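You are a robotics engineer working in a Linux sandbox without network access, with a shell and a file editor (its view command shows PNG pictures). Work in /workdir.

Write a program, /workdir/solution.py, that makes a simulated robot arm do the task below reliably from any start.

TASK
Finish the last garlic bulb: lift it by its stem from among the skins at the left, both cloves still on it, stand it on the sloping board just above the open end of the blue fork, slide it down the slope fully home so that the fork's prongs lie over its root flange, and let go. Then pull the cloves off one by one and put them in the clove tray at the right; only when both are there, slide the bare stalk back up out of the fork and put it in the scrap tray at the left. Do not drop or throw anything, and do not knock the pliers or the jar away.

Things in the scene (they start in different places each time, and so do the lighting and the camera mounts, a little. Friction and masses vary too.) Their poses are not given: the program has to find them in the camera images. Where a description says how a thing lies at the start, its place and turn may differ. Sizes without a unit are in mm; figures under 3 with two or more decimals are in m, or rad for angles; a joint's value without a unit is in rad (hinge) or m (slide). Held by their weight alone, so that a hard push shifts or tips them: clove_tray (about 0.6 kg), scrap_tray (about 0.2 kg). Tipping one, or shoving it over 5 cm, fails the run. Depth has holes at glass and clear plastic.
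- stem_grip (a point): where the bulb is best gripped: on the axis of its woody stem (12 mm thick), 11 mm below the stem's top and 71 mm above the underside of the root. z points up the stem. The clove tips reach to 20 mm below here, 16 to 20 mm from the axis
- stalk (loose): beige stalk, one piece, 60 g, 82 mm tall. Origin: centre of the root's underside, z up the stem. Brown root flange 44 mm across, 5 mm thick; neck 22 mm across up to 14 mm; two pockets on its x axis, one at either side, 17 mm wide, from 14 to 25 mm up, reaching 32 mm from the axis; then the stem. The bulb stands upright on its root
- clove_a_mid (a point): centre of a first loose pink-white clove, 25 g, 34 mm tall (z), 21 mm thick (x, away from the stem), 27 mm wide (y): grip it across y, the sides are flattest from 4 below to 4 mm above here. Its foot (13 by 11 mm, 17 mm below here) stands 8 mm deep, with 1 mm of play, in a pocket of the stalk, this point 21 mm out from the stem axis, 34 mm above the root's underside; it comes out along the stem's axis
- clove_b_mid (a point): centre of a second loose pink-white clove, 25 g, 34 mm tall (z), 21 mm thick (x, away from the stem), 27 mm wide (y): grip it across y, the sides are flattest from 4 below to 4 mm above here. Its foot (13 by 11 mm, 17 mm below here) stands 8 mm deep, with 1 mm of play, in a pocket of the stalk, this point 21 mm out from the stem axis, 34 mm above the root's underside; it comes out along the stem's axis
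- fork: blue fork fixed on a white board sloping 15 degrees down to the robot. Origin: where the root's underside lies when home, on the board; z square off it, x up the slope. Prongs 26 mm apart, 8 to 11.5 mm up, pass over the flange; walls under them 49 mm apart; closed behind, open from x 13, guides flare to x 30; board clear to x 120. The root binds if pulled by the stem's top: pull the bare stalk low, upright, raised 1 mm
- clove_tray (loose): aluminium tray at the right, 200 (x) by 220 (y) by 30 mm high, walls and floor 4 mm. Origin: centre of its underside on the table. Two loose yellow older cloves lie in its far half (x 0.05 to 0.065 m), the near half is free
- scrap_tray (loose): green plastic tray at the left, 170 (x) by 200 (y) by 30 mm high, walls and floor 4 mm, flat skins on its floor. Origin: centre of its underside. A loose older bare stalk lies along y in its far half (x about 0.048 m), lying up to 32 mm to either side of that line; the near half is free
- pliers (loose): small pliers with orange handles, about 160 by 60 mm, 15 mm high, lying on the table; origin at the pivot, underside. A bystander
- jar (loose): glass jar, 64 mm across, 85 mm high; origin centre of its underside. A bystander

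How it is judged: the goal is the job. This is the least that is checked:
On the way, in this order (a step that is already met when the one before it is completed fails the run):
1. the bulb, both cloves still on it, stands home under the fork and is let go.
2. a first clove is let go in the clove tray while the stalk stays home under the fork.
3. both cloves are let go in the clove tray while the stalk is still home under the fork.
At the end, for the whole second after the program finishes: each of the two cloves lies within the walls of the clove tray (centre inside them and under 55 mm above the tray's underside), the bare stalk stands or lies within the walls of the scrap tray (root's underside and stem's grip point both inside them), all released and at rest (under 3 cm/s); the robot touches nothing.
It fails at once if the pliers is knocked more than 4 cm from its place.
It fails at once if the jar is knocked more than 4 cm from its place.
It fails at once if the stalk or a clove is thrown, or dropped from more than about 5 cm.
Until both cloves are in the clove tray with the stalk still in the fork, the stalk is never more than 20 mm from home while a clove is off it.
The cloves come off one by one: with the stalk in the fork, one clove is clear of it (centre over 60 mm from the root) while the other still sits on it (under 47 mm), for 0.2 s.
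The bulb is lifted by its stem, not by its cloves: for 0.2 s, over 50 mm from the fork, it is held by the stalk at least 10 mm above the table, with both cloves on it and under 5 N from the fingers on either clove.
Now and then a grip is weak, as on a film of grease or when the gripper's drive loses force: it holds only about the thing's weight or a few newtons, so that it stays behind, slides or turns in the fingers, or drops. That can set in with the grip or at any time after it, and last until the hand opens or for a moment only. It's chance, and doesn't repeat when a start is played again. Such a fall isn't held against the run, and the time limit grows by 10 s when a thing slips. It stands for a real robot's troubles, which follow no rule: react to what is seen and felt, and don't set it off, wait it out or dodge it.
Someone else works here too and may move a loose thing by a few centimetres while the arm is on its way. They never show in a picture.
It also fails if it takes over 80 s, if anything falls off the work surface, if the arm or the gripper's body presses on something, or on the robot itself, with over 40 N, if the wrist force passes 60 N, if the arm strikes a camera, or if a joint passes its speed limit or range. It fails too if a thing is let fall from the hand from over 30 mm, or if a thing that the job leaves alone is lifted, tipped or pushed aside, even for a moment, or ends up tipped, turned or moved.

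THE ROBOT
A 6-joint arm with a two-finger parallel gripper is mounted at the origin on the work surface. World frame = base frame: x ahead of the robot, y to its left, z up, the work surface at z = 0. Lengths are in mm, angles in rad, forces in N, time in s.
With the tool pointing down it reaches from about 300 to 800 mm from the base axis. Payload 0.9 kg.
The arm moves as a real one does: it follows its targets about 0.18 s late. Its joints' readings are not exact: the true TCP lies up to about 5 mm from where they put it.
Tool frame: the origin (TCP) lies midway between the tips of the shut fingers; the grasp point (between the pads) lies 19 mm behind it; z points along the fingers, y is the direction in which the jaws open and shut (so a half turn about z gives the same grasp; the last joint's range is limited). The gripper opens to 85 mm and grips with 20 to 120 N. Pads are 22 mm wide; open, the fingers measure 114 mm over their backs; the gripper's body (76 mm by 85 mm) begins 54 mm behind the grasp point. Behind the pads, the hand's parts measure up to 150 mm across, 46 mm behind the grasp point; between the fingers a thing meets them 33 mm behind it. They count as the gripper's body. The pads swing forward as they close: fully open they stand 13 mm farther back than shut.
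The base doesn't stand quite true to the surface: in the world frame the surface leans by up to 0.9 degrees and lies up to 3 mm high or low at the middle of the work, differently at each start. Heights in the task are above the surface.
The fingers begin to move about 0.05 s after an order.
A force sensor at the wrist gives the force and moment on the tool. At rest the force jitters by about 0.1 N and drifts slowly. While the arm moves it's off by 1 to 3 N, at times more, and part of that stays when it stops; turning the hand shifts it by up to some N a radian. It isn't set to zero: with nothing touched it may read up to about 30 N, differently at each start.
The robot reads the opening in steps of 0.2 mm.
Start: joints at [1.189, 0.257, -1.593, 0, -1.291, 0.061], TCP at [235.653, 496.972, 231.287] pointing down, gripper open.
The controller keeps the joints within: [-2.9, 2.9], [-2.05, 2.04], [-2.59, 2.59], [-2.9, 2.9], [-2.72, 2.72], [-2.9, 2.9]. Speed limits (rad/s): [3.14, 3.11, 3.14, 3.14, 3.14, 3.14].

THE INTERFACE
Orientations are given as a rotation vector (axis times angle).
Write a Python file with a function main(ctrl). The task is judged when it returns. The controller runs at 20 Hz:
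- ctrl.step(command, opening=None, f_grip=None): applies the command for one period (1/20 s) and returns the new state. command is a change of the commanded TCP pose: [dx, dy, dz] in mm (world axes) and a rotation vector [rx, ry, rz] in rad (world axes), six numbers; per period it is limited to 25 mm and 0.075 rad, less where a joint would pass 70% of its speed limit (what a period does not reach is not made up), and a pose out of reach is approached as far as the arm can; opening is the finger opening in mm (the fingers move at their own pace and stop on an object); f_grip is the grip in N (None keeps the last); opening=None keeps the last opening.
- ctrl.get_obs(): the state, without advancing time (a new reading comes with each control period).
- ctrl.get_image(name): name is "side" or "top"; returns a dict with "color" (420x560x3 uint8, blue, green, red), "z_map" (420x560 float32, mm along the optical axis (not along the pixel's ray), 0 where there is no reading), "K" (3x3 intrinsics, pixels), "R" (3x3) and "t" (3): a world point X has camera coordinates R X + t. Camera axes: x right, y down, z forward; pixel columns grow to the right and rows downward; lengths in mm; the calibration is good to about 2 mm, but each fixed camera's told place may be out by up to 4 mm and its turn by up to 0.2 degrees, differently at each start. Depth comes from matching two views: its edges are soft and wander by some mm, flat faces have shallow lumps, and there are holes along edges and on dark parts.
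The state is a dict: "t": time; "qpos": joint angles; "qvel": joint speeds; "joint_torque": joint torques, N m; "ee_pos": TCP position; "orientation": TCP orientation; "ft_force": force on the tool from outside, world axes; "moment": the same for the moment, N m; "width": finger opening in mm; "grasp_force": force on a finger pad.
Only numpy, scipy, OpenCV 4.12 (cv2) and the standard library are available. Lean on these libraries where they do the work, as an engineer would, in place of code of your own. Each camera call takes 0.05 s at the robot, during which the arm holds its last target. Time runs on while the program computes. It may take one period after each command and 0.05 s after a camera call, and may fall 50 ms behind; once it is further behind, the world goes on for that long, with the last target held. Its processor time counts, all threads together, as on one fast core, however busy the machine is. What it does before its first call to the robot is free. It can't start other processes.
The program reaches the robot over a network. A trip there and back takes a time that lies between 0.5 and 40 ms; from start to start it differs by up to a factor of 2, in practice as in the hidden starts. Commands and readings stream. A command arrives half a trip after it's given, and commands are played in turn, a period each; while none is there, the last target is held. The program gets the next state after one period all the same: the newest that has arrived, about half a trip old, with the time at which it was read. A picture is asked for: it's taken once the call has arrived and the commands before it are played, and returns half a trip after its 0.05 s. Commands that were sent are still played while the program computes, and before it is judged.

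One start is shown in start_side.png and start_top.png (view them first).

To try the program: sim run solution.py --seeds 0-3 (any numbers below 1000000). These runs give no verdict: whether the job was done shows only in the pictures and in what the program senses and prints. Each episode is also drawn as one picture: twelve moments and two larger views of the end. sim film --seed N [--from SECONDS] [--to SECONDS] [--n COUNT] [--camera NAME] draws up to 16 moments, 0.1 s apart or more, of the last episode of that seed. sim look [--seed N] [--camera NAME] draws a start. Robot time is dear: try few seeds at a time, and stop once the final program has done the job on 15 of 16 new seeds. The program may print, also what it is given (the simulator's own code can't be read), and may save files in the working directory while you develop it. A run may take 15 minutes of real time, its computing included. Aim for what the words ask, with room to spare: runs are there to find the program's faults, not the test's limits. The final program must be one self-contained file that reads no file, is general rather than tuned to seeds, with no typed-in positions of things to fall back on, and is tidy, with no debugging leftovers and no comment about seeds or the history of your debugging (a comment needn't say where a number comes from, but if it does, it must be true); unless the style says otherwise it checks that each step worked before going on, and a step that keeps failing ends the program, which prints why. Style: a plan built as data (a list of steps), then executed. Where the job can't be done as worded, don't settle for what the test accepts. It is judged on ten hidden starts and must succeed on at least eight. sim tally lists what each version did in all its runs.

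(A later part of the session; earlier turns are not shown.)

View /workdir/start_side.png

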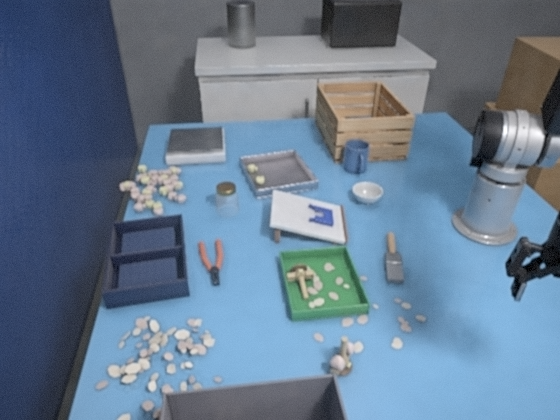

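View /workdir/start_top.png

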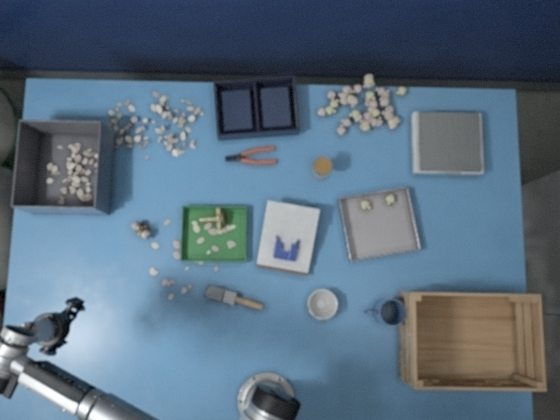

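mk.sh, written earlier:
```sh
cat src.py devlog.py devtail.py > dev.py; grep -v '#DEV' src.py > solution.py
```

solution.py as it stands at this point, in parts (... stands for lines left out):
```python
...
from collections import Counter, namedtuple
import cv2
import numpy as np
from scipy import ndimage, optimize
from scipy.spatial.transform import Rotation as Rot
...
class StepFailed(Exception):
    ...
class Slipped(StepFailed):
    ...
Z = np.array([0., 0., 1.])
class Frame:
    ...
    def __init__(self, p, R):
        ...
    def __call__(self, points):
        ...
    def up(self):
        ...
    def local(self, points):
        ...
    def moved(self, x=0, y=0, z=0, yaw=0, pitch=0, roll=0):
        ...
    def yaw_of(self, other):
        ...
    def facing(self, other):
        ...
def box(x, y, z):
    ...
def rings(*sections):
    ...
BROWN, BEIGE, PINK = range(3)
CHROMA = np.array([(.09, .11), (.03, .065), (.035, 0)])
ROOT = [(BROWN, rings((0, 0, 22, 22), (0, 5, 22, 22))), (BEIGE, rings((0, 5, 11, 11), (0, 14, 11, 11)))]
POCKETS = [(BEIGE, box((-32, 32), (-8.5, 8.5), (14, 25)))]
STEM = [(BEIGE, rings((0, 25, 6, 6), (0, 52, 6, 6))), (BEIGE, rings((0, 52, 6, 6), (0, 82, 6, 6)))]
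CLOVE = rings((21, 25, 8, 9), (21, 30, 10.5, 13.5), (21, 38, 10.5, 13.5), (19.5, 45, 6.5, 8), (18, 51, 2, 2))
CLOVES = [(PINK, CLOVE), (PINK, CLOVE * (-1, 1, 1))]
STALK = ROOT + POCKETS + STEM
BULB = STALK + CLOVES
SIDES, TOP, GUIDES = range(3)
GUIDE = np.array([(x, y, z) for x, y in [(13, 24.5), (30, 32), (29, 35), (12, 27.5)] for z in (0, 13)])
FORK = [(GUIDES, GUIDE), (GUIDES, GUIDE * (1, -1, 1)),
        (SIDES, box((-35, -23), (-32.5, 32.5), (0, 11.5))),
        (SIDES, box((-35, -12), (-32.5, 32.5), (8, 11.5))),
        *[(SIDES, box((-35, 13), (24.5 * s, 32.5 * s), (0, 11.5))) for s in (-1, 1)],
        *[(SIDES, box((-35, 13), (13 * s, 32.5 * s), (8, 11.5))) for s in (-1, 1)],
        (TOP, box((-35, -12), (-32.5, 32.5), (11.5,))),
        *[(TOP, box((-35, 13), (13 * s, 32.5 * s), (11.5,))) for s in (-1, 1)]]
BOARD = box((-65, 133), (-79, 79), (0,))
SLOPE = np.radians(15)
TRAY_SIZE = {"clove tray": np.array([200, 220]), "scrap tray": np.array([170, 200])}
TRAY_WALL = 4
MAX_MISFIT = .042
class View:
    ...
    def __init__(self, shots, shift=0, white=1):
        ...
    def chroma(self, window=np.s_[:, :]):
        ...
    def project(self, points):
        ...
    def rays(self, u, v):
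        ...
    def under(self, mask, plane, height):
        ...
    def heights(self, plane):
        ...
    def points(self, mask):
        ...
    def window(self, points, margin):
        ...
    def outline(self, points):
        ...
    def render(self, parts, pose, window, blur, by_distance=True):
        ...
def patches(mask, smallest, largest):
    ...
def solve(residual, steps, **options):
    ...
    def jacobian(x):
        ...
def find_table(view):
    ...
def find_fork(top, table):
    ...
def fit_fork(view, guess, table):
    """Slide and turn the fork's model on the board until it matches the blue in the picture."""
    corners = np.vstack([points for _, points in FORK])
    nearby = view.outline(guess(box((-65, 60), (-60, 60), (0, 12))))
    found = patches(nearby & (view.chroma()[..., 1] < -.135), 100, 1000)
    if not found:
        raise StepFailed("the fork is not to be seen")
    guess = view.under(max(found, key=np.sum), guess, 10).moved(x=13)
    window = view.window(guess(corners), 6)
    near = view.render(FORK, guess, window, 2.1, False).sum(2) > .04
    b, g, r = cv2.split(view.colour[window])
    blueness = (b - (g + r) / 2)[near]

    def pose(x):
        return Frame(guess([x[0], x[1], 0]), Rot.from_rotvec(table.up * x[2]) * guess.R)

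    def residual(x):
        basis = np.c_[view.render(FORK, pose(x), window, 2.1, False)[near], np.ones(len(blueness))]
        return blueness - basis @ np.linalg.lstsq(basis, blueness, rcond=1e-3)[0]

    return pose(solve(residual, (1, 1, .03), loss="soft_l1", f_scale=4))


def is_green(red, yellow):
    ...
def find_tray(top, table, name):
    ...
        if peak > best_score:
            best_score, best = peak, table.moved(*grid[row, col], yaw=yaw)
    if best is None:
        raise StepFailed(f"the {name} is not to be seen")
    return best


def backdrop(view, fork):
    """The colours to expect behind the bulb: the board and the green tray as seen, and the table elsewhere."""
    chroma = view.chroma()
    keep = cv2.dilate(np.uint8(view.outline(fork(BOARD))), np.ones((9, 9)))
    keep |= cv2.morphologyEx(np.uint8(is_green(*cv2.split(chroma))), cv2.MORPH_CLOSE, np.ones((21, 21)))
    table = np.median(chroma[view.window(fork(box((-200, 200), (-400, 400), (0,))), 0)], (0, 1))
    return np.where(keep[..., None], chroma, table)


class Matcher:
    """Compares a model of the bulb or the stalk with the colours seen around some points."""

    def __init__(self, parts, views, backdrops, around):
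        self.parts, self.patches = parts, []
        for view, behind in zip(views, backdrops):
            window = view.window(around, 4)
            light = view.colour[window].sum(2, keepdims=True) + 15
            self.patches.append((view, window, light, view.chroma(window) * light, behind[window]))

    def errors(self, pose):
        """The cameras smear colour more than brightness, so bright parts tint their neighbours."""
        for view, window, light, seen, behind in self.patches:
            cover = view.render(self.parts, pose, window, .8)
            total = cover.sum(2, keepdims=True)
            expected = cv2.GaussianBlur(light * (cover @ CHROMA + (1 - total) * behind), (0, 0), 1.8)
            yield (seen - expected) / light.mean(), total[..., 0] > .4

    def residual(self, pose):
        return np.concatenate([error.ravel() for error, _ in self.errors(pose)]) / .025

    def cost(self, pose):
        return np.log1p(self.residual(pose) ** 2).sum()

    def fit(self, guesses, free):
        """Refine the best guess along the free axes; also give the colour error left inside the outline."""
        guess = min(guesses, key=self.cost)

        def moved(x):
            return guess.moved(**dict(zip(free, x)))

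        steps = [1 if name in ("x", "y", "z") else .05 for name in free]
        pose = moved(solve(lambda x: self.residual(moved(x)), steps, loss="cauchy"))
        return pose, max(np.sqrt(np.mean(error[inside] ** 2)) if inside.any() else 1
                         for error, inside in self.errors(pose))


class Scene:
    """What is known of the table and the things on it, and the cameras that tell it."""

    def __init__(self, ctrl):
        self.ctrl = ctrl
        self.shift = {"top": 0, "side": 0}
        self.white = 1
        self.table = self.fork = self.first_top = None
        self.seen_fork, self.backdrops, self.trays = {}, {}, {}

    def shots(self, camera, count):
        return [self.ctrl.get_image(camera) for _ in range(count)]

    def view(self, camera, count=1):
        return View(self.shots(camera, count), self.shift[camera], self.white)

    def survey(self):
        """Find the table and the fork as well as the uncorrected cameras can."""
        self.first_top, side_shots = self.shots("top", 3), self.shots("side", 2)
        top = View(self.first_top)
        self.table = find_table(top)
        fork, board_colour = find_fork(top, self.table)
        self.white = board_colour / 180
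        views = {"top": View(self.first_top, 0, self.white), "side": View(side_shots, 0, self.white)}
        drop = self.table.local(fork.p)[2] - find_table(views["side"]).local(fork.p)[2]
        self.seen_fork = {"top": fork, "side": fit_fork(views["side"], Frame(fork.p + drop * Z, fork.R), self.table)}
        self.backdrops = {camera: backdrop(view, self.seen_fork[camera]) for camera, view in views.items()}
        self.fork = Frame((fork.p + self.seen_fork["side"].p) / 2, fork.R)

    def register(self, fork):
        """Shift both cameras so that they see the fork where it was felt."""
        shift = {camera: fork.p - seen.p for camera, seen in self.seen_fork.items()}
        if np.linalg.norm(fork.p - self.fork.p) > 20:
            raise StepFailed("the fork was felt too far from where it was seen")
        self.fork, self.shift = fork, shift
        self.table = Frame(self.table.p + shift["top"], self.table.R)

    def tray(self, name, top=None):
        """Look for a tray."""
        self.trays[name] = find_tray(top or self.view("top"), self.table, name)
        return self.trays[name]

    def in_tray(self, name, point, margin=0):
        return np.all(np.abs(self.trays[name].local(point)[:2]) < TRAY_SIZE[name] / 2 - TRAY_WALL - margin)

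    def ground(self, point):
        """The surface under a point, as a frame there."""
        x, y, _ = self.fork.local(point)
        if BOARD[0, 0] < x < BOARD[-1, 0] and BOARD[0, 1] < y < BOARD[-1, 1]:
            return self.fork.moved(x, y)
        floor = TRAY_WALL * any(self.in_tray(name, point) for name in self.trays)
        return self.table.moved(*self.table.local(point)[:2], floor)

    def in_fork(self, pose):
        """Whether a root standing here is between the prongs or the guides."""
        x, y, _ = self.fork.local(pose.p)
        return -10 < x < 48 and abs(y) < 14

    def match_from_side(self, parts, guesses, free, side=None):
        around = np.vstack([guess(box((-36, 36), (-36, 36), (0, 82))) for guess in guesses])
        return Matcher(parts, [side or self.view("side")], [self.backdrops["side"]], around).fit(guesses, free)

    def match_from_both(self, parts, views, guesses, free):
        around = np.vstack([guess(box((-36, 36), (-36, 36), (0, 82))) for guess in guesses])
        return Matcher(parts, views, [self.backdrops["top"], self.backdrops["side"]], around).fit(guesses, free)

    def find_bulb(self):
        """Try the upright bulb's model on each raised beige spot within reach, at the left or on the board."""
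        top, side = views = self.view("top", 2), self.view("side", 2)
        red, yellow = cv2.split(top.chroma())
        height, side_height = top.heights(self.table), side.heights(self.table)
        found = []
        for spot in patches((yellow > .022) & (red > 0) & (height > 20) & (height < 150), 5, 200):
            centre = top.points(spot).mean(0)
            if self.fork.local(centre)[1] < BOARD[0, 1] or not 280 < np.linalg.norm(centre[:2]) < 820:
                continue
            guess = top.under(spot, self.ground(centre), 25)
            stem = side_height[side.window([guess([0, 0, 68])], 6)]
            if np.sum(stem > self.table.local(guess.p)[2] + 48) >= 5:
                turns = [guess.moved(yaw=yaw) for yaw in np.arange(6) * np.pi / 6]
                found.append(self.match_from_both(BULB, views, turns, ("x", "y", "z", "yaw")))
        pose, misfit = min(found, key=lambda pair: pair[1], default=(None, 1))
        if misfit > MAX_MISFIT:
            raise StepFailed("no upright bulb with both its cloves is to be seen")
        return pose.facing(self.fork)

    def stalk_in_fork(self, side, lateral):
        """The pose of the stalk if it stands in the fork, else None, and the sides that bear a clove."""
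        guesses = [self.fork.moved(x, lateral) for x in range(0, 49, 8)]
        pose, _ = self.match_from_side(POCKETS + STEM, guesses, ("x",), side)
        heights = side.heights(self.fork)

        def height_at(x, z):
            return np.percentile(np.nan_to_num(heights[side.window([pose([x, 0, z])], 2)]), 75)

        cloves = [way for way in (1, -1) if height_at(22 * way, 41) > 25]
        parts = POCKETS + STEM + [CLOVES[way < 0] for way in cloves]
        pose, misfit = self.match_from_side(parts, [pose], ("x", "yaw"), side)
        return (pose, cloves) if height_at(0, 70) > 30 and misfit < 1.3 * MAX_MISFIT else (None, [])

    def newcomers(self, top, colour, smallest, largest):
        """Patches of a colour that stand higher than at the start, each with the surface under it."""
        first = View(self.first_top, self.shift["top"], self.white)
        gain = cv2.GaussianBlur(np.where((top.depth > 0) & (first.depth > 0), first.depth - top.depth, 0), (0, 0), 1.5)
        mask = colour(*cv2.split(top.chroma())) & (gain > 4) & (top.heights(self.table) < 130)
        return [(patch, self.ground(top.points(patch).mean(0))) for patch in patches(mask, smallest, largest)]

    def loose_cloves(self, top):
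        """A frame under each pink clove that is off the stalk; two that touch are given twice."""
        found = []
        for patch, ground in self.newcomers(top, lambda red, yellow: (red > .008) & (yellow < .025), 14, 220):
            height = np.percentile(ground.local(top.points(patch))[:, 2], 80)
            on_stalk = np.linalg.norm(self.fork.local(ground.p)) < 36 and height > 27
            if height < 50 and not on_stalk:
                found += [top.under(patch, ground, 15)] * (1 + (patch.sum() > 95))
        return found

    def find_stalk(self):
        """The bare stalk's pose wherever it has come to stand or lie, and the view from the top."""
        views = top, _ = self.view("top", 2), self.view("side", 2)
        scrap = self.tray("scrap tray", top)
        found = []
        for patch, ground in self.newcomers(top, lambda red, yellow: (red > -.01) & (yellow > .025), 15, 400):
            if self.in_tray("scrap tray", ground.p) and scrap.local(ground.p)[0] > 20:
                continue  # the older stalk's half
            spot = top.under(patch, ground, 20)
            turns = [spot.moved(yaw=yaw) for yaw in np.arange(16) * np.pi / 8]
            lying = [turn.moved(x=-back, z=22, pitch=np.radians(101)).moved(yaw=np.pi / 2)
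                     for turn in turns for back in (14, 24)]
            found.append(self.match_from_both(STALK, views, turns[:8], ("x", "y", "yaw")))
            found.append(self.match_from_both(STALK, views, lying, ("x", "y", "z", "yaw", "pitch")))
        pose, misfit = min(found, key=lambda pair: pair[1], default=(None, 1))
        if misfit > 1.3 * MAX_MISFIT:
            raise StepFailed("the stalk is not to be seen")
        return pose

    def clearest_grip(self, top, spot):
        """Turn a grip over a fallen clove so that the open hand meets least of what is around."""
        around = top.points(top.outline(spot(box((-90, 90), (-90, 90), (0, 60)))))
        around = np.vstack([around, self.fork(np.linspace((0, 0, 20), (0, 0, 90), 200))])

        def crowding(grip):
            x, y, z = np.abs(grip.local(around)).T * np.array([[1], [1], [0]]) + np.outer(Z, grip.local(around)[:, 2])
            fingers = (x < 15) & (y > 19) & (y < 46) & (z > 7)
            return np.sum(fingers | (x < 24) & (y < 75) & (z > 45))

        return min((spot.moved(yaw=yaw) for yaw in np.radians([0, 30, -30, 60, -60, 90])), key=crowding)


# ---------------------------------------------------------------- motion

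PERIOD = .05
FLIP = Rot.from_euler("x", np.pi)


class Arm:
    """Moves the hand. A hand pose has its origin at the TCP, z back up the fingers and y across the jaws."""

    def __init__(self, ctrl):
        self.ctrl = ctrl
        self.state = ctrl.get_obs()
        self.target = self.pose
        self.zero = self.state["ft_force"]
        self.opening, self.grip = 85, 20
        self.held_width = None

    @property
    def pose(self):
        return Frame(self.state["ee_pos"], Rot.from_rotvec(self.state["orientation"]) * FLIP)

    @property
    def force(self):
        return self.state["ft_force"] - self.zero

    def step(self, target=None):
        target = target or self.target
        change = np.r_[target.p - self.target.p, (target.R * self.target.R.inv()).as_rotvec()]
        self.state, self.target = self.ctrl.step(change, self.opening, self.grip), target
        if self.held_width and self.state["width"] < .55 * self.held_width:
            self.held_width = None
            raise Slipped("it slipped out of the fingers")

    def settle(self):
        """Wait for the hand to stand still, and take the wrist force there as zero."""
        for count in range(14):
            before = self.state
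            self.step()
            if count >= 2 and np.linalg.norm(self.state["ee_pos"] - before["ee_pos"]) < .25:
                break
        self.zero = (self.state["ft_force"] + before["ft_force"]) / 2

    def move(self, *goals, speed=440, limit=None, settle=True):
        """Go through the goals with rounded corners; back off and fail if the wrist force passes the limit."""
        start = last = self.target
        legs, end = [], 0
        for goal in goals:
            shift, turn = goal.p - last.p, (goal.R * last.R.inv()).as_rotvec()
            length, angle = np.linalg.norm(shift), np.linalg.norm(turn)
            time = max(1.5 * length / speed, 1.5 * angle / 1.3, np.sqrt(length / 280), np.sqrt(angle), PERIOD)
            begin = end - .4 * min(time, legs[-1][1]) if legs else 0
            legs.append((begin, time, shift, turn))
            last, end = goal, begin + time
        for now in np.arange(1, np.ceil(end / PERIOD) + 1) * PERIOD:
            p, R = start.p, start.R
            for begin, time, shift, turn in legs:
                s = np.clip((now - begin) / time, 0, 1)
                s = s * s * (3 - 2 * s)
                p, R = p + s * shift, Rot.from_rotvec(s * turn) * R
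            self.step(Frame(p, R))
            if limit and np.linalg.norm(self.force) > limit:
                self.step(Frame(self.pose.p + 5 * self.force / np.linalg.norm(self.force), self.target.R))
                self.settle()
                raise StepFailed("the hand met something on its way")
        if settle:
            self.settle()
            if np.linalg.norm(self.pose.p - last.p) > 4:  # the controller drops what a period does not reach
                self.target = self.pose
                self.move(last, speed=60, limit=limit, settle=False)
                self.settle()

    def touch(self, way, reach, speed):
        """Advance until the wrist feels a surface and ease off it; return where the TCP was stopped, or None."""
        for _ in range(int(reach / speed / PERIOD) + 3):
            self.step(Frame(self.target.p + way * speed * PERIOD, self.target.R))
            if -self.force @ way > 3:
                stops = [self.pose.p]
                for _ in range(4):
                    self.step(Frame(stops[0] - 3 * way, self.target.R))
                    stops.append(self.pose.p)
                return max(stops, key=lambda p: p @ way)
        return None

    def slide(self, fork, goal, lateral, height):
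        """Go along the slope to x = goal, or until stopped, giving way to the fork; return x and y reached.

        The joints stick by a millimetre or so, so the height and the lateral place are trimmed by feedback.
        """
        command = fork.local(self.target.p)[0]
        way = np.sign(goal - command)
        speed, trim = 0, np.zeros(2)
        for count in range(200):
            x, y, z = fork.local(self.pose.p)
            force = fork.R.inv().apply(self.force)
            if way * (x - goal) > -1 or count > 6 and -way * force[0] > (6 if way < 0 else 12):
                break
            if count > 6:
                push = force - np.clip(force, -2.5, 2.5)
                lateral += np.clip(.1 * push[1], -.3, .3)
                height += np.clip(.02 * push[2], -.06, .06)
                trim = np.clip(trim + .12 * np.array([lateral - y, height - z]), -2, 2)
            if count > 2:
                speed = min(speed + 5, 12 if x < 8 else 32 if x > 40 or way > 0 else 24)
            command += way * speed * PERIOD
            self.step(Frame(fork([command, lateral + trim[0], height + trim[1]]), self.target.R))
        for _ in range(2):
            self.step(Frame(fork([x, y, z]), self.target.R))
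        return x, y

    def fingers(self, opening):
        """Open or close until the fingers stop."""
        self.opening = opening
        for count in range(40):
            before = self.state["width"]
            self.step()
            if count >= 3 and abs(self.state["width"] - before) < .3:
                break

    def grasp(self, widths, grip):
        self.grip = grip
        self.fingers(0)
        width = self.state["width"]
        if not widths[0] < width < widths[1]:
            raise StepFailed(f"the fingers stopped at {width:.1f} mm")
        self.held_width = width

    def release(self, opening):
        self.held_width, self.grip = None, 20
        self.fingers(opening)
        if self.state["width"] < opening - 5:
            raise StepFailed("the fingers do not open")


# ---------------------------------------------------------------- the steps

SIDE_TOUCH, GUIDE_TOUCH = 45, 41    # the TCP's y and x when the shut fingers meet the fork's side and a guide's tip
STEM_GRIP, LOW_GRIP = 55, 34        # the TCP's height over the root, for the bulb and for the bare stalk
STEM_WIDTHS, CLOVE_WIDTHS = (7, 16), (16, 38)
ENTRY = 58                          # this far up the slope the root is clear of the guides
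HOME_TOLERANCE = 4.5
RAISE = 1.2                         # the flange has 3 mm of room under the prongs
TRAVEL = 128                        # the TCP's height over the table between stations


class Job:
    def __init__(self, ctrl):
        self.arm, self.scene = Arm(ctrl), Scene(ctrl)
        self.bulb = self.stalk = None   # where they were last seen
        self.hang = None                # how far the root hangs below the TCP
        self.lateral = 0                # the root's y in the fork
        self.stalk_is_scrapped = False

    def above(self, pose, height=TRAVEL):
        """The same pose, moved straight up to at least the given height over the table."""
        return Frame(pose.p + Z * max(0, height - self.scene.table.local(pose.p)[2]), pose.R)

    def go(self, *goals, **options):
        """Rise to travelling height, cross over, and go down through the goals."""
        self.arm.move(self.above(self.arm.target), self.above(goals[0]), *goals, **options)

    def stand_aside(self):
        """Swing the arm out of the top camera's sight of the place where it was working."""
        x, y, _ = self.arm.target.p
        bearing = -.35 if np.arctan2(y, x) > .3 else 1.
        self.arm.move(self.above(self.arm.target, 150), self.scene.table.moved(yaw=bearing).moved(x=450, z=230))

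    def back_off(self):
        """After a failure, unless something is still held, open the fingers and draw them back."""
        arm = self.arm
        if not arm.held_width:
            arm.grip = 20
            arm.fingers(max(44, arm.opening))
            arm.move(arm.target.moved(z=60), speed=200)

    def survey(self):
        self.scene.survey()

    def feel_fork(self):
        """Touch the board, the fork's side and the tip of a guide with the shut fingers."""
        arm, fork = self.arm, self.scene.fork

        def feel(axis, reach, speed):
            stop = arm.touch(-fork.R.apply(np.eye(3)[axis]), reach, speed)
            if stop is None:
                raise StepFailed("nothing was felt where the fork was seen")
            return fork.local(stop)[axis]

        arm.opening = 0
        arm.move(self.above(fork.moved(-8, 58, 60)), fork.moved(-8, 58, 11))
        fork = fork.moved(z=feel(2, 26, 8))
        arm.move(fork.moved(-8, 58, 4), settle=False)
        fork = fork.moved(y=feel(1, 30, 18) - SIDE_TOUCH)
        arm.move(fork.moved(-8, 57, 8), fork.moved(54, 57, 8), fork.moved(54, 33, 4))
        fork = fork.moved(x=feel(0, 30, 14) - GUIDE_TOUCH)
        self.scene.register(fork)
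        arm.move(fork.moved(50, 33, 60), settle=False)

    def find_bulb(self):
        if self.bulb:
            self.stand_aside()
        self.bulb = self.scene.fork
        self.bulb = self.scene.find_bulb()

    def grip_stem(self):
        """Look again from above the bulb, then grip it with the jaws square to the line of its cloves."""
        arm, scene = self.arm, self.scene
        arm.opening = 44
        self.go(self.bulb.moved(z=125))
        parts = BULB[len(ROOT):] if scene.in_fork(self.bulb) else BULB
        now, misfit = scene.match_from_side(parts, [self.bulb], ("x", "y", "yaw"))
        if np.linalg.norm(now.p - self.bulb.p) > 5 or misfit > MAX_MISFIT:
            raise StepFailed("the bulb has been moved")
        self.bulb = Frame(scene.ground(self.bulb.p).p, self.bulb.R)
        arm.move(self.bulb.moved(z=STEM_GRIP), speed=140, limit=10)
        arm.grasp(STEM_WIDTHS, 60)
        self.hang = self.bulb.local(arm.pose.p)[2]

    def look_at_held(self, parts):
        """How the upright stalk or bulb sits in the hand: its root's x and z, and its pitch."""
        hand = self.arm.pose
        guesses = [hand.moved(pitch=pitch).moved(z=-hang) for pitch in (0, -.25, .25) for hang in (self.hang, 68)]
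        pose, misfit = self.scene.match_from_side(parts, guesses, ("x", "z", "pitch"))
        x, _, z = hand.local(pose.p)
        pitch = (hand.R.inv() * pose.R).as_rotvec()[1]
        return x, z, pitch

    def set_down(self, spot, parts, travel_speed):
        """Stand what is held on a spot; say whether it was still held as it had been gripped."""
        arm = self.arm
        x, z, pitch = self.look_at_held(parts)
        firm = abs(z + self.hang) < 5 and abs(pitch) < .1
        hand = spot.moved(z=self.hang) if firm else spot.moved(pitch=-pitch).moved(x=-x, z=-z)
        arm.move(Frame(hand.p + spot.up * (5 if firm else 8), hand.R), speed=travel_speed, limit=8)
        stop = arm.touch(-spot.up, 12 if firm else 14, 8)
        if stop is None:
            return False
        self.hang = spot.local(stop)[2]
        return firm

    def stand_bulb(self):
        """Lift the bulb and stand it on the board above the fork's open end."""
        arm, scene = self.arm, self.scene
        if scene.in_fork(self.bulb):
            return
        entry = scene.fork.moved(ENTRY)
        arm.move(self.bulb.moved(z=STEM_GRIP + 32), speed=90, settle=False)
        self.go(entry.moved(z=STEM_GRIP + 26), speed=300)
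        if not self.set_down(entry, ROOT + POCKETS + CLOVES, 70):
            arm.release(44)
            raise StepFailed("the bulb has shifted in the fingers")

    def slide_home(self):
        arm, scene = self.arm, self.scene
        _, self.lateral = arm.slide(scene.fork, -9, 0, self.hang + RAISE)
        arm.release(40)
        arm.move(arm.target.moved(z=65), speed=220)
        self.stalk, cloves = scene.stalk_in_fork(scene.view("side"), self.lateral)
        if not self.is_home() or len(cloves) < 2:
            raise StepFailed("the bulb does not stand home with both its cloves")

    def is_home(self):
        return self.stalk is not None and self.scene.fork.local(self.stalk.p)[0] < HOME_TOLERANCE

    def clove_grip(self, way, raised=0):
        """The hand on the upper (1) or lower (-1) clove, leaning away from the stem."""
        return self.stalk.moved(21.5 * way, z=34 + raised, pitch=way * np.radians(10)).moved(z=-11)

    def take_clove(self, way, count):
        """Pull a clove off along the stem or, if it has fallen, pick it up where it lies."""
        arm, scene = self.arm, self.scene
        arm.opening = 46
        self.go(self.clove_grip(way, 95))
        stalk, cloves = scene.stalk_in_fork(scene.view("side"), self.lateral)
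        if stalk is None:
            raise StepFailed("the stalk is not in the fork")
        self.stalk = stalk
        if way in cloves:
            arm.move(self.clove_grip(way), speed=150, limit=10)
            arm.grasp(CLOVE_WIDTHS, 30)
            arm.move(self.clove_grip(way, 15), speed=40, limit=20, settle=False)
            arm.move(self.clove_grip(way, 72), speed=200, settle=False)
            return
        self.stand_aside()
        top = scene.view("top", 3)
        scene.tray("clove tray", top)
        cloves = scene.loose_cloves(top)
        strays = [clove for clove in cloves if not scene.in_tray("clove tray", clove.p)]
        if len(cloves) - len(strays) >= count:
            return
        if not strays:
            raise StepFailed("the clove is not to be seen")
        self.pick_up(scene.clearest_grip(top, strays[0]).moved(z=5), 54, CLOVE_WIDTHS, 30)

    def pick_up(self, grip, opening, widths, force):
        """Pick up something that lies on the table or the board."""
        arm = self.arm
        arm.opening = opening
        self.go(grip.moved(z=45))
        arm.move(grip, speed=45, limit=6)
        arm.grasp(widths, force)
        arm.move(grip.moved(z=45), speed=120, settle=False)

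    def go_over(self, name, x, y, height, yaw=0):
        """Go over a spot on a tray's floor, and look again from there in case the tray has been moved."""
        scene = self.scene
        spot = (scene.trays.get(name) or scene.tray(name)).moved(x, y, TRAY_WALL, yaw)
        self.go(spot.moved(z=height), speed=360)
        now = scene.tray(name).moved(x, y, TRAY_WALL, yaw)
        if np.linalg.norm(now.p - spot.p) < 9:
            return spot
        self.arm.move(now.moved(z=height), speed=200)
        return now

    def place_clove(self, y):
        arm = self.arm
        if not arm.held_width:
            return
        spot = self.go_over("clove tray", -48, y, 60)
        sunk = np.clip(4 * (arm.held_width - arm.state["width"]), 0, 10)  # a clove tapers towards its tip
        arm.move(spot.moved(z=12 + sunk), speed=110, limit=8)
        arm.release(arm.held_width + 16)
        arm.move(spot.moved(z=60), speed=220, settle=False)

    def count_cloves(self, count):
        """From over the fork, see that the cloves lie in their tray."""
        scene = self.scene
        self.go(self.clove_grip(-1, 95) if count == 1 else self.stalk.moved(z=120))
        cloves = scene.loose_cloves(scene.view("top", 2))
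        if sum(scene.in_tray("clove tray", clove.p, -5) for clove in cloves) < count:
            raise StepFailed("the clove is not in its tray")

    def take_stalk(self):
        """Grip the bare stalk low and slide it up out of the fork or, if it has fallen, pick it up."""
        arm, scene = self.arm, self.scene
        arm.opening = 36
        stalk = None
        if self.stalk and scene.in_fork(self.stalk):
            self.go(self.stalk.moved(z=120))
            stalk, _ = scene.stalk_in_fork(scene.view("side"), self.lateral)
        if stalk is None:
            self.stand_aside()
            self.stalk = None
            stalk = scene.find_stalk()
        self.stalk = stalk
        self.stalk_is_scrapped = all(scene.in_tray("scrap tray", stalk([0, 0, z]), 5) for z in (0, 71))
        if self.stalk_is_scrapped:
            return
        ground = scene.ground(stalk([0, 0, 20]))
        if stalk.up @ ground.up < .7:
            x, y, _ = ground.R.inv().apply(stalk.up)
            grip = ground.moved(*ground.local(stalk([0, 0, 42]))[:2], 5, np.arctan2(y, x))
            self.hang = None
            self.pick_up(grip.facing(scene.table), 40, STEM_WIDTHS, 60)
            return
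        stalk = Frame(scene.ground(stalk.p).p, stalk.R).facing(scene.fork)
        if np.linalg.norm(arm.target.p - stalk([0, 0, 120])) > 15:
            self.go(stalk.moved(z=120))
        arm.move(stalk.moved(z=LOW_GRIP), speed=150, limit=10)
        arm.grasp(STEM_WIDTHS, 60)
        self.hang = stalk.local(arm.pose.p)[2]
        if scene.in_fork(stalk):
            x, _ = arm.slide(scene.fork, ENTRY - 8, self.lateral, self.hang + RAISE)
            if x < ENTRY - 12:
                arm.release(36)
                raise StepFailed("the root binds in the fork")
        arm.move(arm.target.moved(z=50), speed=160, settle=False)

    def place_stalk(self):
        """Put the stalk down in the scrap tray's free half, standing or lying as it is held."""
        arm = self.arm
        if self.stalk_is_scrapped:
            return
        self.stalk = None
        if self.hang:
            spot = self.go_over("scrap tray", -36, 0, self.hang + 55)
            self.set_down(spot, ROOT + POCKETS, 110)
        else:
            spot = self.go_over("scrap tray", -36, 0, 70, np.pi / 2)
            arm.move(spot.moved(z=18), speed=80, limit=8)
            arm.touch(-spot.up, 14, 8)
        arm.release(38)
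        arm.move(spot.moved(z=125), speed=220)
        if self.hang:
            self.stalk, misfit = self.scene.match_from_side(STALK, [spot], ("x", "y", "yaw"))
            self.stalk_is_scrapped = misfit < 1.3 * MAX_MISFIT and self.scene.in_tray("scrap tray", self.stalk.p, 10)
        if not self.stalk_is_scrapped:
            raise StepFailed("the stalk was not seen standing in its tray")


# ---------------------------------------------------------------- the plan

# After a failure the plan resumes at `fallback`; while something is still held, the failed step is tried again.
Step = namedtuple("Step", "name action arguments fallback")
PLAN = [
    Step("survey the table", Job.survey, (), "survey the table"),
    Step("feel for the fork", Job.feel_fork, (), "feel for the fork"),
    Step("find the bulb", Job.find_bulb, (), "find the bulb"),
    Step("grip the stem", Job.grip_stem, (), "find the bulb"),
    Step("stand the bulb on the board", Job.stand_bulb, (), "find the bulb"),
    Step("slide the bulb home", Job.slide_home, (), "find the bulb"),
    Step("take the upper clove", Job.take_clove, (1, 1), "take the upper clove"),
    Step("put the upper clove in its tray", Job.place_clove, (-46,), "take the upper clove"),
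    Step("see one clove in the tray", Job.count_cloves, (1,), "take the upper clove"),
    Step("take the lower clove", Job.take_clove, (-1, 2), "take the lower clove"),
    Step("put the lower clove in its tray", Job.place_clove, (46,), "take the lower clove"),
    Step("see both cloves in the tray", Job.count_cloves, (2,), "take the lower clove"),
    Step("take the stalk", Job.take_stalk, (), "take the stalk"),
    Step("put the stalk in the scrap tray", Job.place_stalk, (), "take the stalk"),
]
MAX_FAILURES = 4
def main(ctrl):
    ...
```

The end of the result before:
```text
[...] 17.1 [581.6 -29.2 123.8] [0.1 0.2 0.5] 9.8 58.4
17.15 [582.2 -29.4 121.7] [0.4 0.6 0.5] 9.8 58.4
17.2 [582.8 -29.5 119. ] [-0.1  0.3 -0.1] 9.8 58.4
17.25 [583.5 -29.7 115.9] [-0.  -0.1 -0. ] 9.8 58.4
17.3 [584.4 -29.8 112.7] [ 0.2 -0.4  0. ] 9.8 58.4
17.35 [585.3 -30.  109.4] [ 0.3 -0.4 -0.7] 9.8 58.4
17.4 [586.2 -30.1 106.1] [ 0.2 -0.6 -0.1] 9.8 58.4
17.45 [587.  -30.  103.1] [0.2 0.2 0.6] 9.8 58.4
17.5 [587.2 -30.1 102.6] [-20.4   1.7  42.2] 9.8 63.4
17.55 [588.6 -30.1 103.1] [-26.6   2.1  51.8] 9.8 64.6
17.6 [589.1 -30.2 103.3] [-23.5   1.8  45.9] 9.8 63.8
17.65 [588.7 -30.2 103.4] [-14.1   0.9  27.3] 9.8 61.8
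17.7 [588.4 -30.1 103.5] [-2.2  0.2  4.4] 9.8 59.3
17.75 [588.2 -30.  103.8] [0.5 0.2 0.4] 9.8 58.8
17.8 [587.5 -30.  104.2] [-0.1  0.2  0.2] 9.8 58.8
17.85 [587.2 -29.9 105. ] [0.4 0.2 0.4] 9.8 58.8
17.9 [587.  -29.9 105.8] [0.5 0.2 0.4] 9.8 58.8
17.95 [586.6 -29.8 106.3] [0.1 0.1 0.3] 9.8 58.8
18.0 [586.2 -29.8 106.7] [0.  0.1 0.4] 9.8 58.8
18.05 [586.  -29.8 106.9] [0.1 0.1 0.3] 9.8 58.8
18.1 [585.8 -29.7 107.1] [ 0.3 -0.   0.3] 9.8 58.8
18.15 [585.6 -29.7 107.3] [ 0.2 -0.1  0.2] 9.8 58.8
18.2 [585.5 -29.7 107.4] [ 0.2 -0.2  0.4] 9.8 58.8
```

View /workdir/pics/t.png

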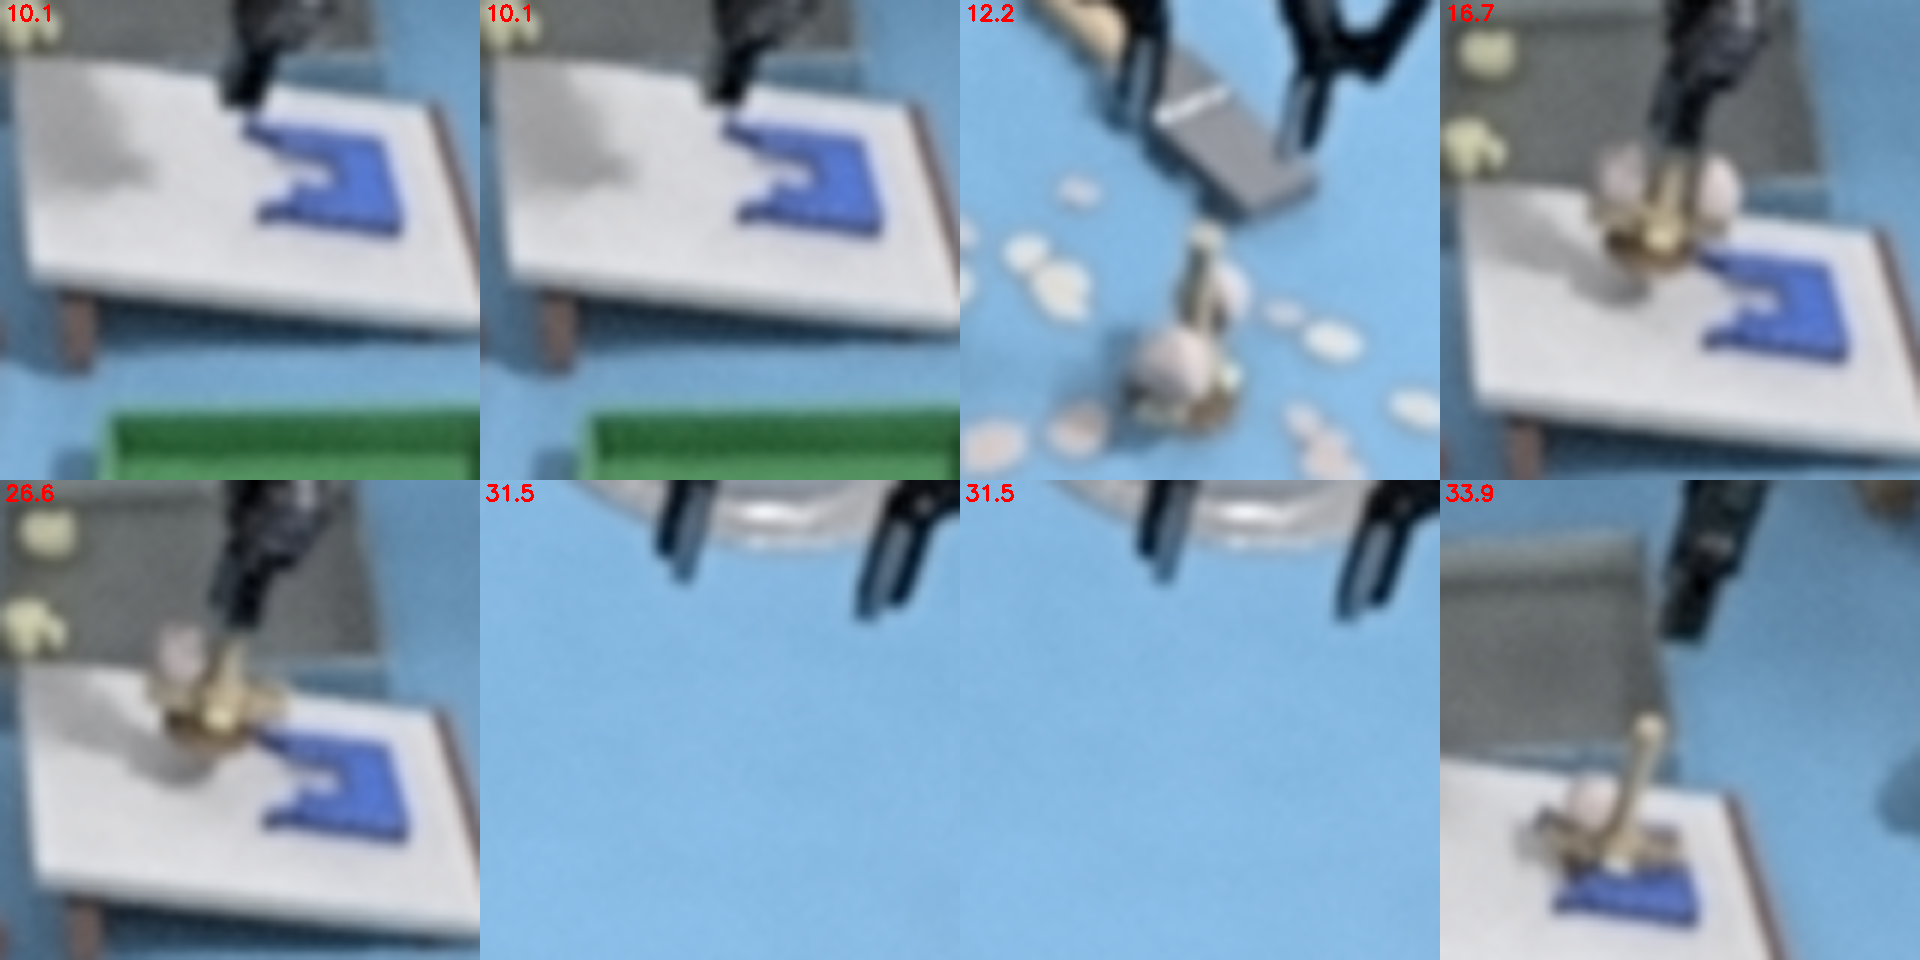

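```bash
cd /workdir; cat > ed.py <<'E'
def sub(*pairs):
    s=open('src.py').read()
    for a,b in pairs:
        assert s.count(a)>=1,a
        s=s.replace(a,b)
    open('src.py','w').write(s)
def between(a,b,new):
    s=open('src.py').read();i=s.index(a);j=s.index(b,i);open('src.py','w').write(s[:i]+new+s[j:])
E
python3 - <<'E'
from ed import *
between("def backdrop(","class Matcher",'''def backdrop(view, table, fork):
    """The colours to expect behind the bulb: those seen, but plain table at the left, where the bulb stands."""
    chroma = view.chroma()
    v, u = np.indices(view.depth.shape)
    rays = view.rays(u, v)
    on_table = view.eye + rays * (-table.local(view.eye)[2] / np.minimum(rays @ table.up, -.01))[..., None]
    left = (on_table - fork.p) @ fork.R.apply([0, 1, 0]) > BOARD[-1, 1]
    keep = cv2.dilate(np.uint8(view.outline(fork(BOARD))), np.ones((9, 9)))
    keep |= cv2.morphologyEx(np.uint8(is_green(*cv2.split(chroma))), cv2.MORPH_CLOSE, np.ones((21, 21)))
    blue = np.median(chroma[view.window(fork(box((-200, 200), (-400, 400), (0,))), 0)], (0, 1))
    return np.where((left & (keep == 0))[..., None], blue, chroma)


''')
sub(("backdrop(view, self.seen_fork[camera]) for camera, view in views.items()}","backdrop(view, self.table, self.seen_fork[camera])\n                          for camera, view in views.items()}"),
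("(-35, ","(-36.5, "),("-36.5, -12)","-36.5, -13)"),(".moved(x=13)",".moved(x=14)"),
('''                found.append(self.match_from_both(BULB, views, turns, ("x", "y", "z", "yaw")))
''','''                free = ("x", "y", "yaw") if self.on_board(centre) else ("x", "y", "z", "yaw")
                found.append(self.match_from_both(self.visible(BULB, guess), views, turns, free))
'''),
('''    def ground(self, point):
        """The surface under a point, as a frame there."""
        x, y, _ = self.fork.local(point)
        if BOARD[0, 0] < x < BOARD[-1, 0] and BOARD[0, 1] < y < BOARD[-1, 1]:
            return self.fork.moved(x, y)
''','''    def on_board(self, point):
        x, y, _ = self.fork.local(point)
        return BOARD[0, 0] < x < BOARD[-1, 0] and BOARD[0, 1] < y < BOARD[-1, 1]

    def ground(self, point):
        """The surface under a point, as a frame there."""
        if self.on_board(point):
            return self.fork.moved(*self.fork.local(point)[:2])
'''),
('''    def match_from_side(''','''    def visible(self, parts, pose):
        """A model without its root if the prongs hide that."""
        return parts[len(ROOT):] if self.in_fork(pose) and self.fork.local(pose.p)[0] < 25 else parts

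    def match_from_side('''),
('''        parts = BULB[len(ROOT):] if scene.in_fork(self.bulb) else BULB
        now, misfit = scene.match_from_side(parts, ''','''        now, misfit = scene.match_from_side(scene.visible(BULB, self.bulb), '''),
('''        parts = POCKETS + STEM + [CLOVES''','''        parts = self.visible(STALK, pose) + [CLOVES'''),
("if height_at(0, 70) > 30 and misfit < 1.3 * MAX_MISFIT","if misfit < .6 * MAX_MISFIT"),
('''        mask = colour(*cv2.split(top.chroma())) & (gain > 4) & (top.heights(self.table) < 130)
        return [(patch, self.ground(top.points(patch).mean(0))) for patch in patches(mask, smallest, largest)]
''','''        chroma = top.chroma()
        changed = np.linalg.norm(cv2.GaussianBlur(chroma - first.chroma(), (0, 0), 1), axis=2) > .012
        mask = colour(*cv2.split(chroma)) & changed & (gain > 4) & (top.heights(self.table) < 130)
        found = [(patch, top.points(patch).mean(0)) for patch in patches(mask, smallest, largest)]
        return [(patch, self.ground(point)) for patch, point in found if 280 < np.linalg.norm(point[:2]) < 800]
'''),
('''            x, y, z = np.abs(grip.local(around)).T * np.array([[1], [1], [0]]) + np.outer(Z, grip.local(around)[:, 2])
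''','''            x, y, z = grip.local(around).T
            x, y = np.abs(x), np.abs(y)
'''),
('''    Step("stand the bulb on''','''    Step("lift the bulb", Job.lift_bulb, (), "find the bulb"),
    Step("stand the bulb on'''))
between("    def set_down(","    def slide_home",'''    def set_down(self, spot, parts):
        """Stand what is held on a spot; say whether it was still held as it had been gripped."""
        arm = self.arm
        x, z, pitch = self.look_at_held(parts)
        firm = -z < self.hang + 4 and abs(pitch) < .12
        hand = spot.moved(z=self.hang) if firm else spot.moved(pitch=-pitch).moved(x=-x, z=max(-z, self.hang))
        margin = 5 if firm else 9
        arm.move(Frame(hand.p + margin * spot.up, hand.R), speed=90, limit=8)
        stop = arm.touch(-spot.up, margin + 7, 8)
        log("set down", firm, stop is not None and hand.local(stop))  #DEV
        if stop is None:
            return False
        self.hang = spot.local(stop)[2]
        return firm

    def lift_bulb(self):
        if not self.scene.in_fork(self.bulb):
            self.arm.move(self.bulb.moved(z=STEM_GRIP + 32), speed=90, settle=False)

    def stand_bulb(self):
        """Stand the bulb on the board above the fork's open end."""
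        if self.scene.in_fork(self.bulb):
            return
        entry = self.scene.fork.moved(ENTRY)
        self.go(entry.moved(z=STEM_GRIP + 26), speed=300)
        if not self.set_down(entry, ROOT + POCKETS + STEM[:1] + CLOVES):
            self.arm.release(44)
            raise StepFailed("the bulb has shifted in the fingers")

''')
sub(("ROOT + POCKETS, 110)","ROOT + POCKETS)"))
E
sh mk.sh; sim run dev.py --seeds 1-3
```

```text
seed 1: ran (42.64 s, 0.28 s of it while the program computed)
  peaks (forces smoothed over 0.04 s; joint_speed as a share of its limit): {'wrist_N': 19.98, 'joint_speed': 0.33}
  printed:
    0.0 fork [542.2 -19.7  34.9] -2.0 36.7 [ 5.5 -3.3  1.6] -1.9
    9.8 calib [ 0.4 -8.5 -2.1] [-4.4 -5.  -5. ] [-2.5 -6.8 -3. ]
    10.3 cand [384.6 274.    2. ] [-0.6 -1.4  2.7] 53.6 0.026
    12.3 relook [-1.4  0.3  0. ] 1.8 0.027
    13.9 grasp 10.0 58.5 [-1.2 -0.1  8.3]
    16.9 held -2.8 4.5 0.3 0.015 58.4
    18.7 set down True [0.3 0.3 0.1]
    21.8 slide 60 -0.3 -0.3 0.7 [6.1 0.7 1.7]
    21.8 release 9.8 58.5
    23.0 stalk [ 0.  -0.3 -0. ] 0.0 0.01 [38.7 39.6 51. ]
    24.1 stalk [ 0.1 -0.3 -0. ] 0.024 0.01 [42.6 39.6  0. ]
    25.7 grasp 25.3 29.4 [-0.3  0.1  0.6]
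    26.8 clove tray [ 580.4 -258.5   -5.2] -4.0 132.2
    28.7 clove tray [ 580.4 -258.5   -5.2] -4.0 77.6
    29.8 release 25.3 29.5
    32.4 pink 53 [530.1 -29.6  29.6] 42.2
    32.4 pink 55 [ 498.3 -298.    -0.2] 17.6
    32.8 stalk [ 0.3 -0.3 -0. ] -3.6 0.011 [ 8.2 40.3  0. ]
    34.5 grasp 25.3 29.0 [-3.1  0.3  7. ]
    37.4 clove tray [ 580.4 -258.5   -5.2] -8.0 84.4
    38.4 release 25.3 29.5
    40.8 pink 39 [ 532.7 -209.2   -0.4] 21.6
    40.8 pink 58 [ 498.  -298.    -0.2] 15.8
    41.3 stalk [-0.4 -0.3 -0. ] 0.0 0.011 [10.3  6.6 57.5]
    Traceback (most recent call last):
      File "/workdir/dev.py", line 953, in main
        try:_main(r)
            ~~~~~^^^
      File "/workdir/dev.py", line 925, in main
        step.action(job, *step.arguments)
        ~~~~~~~~~~~^^^^^^^^^^^^^^^^^^^^^^
      File "/workdir/dev.py", line 846, in take_stalk
        self.stalk_is_scrapped = all(scene.in_tray("scrap tray", stalk([0, 0, z]), 5) for z in (0, 71))
                                 ~~~^^^^^^^^^^^^^^^^^^^^^^^^^^^^^^^^^^^^^^^^^^^^^^^^^^^^^^^^^^^^^^^^^^^
      File "/workdir/dev.py", line 846, in <genexpr>
        self.stalk_is_scrapped = all(scene.in_tray("scrap tray", stalk([0, 0, z]), 5) for z in (0, 71))
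                                     ~~~~~~~~~~~~~^^^^^^^^^^^^^^^^^^^^^^^^^^^^^^^^^^^
      File "/workdir/dev.py", line 370, in in_tray
        return np.all(np.abs(self.trays[name].local(point)[:2]) < TRAY_SIZE[name] / 2 - TRAY_WALL - margin)
                             ~~~~~~~~~~^^^^^^
    KeyError: 'scrap tray'
    runs/2165
seed 2: ran (45.08 s, 0.26 s of it while the program computed)
  peaks (forces smoothed over 0.04 s; joint_speed as a share of its limit): {'wrist_N': 26.69, 'joint_speed': 0.51}
  printed:
    0.0 fork [531.4 -21.6  35. ] 4.2 35.0 [-0.6  1.8 -4.8] 4.1
    9.6 calib [-9.7 -0.7 -2.8] [-10.2  -2.6   2. ] [-9.8 -0.9  2.3]
    10.1 cand [401.4 143.    0.7] [-1.8 -0.8  2.4] 111.6 0.021
    12.7 relook [0.005 0.01  0.   ] -0.061 0.015
    14.3 grasp 10.0 58.5 [0.5 0.2 5.9]
    17.1 held 1.1 4.9 -1.3 0.012 58.4
    19.0 set down True [ 1.  -0.1 -0.5]
    22.5 slide 68 -5.1 -0.2 0.6 [ 6.1 -0.1  0.6]
    22.5 release 9.8 58.5
    23.8 stalk [ 0.4 -0.2 -0. ] 4.3 0.008 [39.1 41.9  0. ]
    24.9 stalk [ 0.4 -0.2  0. ] 4.0 0.008 [40.4 42.6  0. ]
    26.6 grasp 25.3 29.3 [-1.3 -0.2  1.6]
    27.6 clove tray [ 570.3 -386.7   -6.2] -8.0 135.2
    30.1 clove tray [ 570.3 -382.7   -6.2] -8.0 77.6
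    31.1 release 25.3 29.5
    34.1 pink 59 [ 518.1 -428.1   -2.9] 19.8
    34.1 pink 48 [505.2 -22.5  27.7] 44.3
    34.5 stalk [ 0.5 -0.2  0. ] 0.0 0.008 [ 6.8 40.8  0. ]
    36.3 grasp 25.3 29.1 [-2.7 -0.1  3.8]
    39.5 clove tray [ 570.3 -386.7   -6.2] -8.0 82.1
    40.6 release 25.3 29.5
    43.2 pink 56 [ 524.4 -330.2   -1.9] 25.9
    43.2 pink 57 [ 517.9 -428.    -2.9] 18.9
    43.7 stalk [ 0.6 -0.2  0. ] 3.3 0.008 [ 0.3  1.1 54.9]
    Traceback (most recent call last):
      File "/workdir/dev.py", line 953, in main
        try:_main(r)
            ~~~~~^^^
      File "/workdir/dev.py", line 925, in main
        step.action(job, *step.arguments)
        ~~~~~~~~~~~^^^^^^^^^^^^^^^^^^^^^^
      File "/workdir/dev.py", line 846, in take_stalk
        self.stalk_is_scrapped = all(scene.in_tray("scrap tray", stalk([0, 0, z]), 5) for z in (0, 71))
                                 ~~~^^^^^^^^^^^^^^^^^^^^^^^^^^^^^^^^^^^^^^^^^^^^^^^^^^^^^^^^^^^^^^^^^^^
      File "/workdir/dev.py", line 846, in <genexpr>
        self.stalk_is_scrapped = all(scene.in_tray("scrap tray", stalk([0, 0, z]), 5) for z in (0, 71))
                                     ~~~~~~~~~~~~~^^^^^^^^^^^^^^^^^^^^^^^^^^^^^^^^^^^
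      File "/workdir/dev.py", line 370, in in_tray
        return np.all(np.abs(self.trays[name].local(point)[:2]) < TRAY_SIZE[name] / 2 - TRAY_WALL - margin)
                             ~~~~~~~~~~^^^^^^
    KeyError: 'scrap tray'
    runs/31342
seed 3: ran (44.27 s, 0.3 s of it while the program computed)
  peaks (forces smoothed over 0.04 s; joint_speed as a share of its limit): {'wrist_N': 29.57, 'joint_speed': 0.35}
  printed:
    0.0 fork [519.7   2.3  41.3] 15.5 36.4 [ 0.1  5.2 -5.9] 15.2
    10.4 calib [ -1.8  -1.7 -11. ] [-2.  -7.1 -5.4] [-5.1 -3.7 -7.1]
    10.9 cand [412.7 239.6  -4.2] [-2.2 -2.6  3. ] 5.2 0.02
    13.0 relook [-0.4 -0.5 -0. ] -5.7 0.02
    14.5 grasp 10.0 58.5 [0.1 0.4 8.5]
    17.1 held 3.1 6.1 -5.5 0.017 58.4
    19.2 set down True [ 1.2 -0.  -1.6]
    22.4 slide 62 -1.1 2.3 0.6 [ 6.   2.8 -0.2]
    22.4 release 10.0 58.5
    23.7 stalk [3.5 2.3 0. ] 5.4 0.012 [39.8 40.8 55.7]
    24.6 stalk [ 3.6  2.3 -0. ] 5.9 0.012 [37.3 40.4 52.2]
    26.2 grasp 25.3 29.3 [-1.5 -0.1  1.9]
    27.3 clove tray [ 618.2 -307.7   -5.3] -4.0 137.2
    29.7 clove tray [ 618.2 -307.7   -5.3] -4.0 78.8
    30.7 release 25.3 29.5
    33.5 pink 52 [ 570.2 -354.1   -2.1] 23.9
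    33.5 pink 21 [538.1  11.   36.6] 16.4
    33.5 pink 44 [506.2  -4.6  26.7] 42.9
    34.0 stalk [ 3.4  2.3 -0. ] 0.6 0.013 [ 0.7 40.9 55.4]
    35.8 grasp 25.3 29.1 [-2.3 -0.7  4.3]
    38.7 clove tray [ 618.2 -307.7   -5.3] -8.0 80.0
    39.8 release 25.3 29.5
    42.3 pink 49 [ 570.2 -354.3   -2.1] 23.9
    42.3 pink 48 [ 565.4 -262.1   -2. ] 19.6
    42.8 stalk [3.4 2.3 0. ] 3.3 0.012 [0.    0.096 0.   ]
    Traceback (most recent call last):
      File "/workdir/dev.py", line 953, in main
        try:_main(r)
            ~~~~~^^^
      File "/workdir/dev.py", line 925, in main
        step.action(job, *step.arguments)
        ~~~~~~~~~~~^^^^^^^^^^^^^^^^^^^^^^
      File "/workdir/dev.py", line 846, in take_stalk
        self.stalk_is_scrapped = all(scene.in_tray("scrap tray", stalk([0, 0, z]), 5) for z in (0, 71))
                                 ~~~^^^^^^^^^^^^^^^^^^^^^^^^^^^^^^^^^^^^^^^^^^^^^^^^^^^^^^^^^^^^^^^^^^^
      File "/workdir/dev.py", line 846, in <genexpr>
        self.stalk_is_scrapped = all(scene.in_tray("scrap tray", stalk([0, 0, z]), 5) for z in (0, 71))
                                     ~~~~~~~~~~~~~^^^^^^^^^^^^^^^^^^^^^^^^^^^^^^^^^^^
      File "/workdir/dev.py", line 370, in in_tray
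        return np.all(np.abs(self.trays[name].local(point)[:2]) < TRAY_SIZE[name] / 2 - TRAY_WALL - margin)
                             ~~~~~~~~~~^^^^^^
    KeyError: 'scrap tray'
    runs/9248
seed 1 drawn, picture: /workdir/pics/film_14_1.png
seed 2 drawn, picture: /workdir/pics/film_14_2.png
seed 3 drawn, picture: /workdir/pics/film_14_3.png
3 run
```

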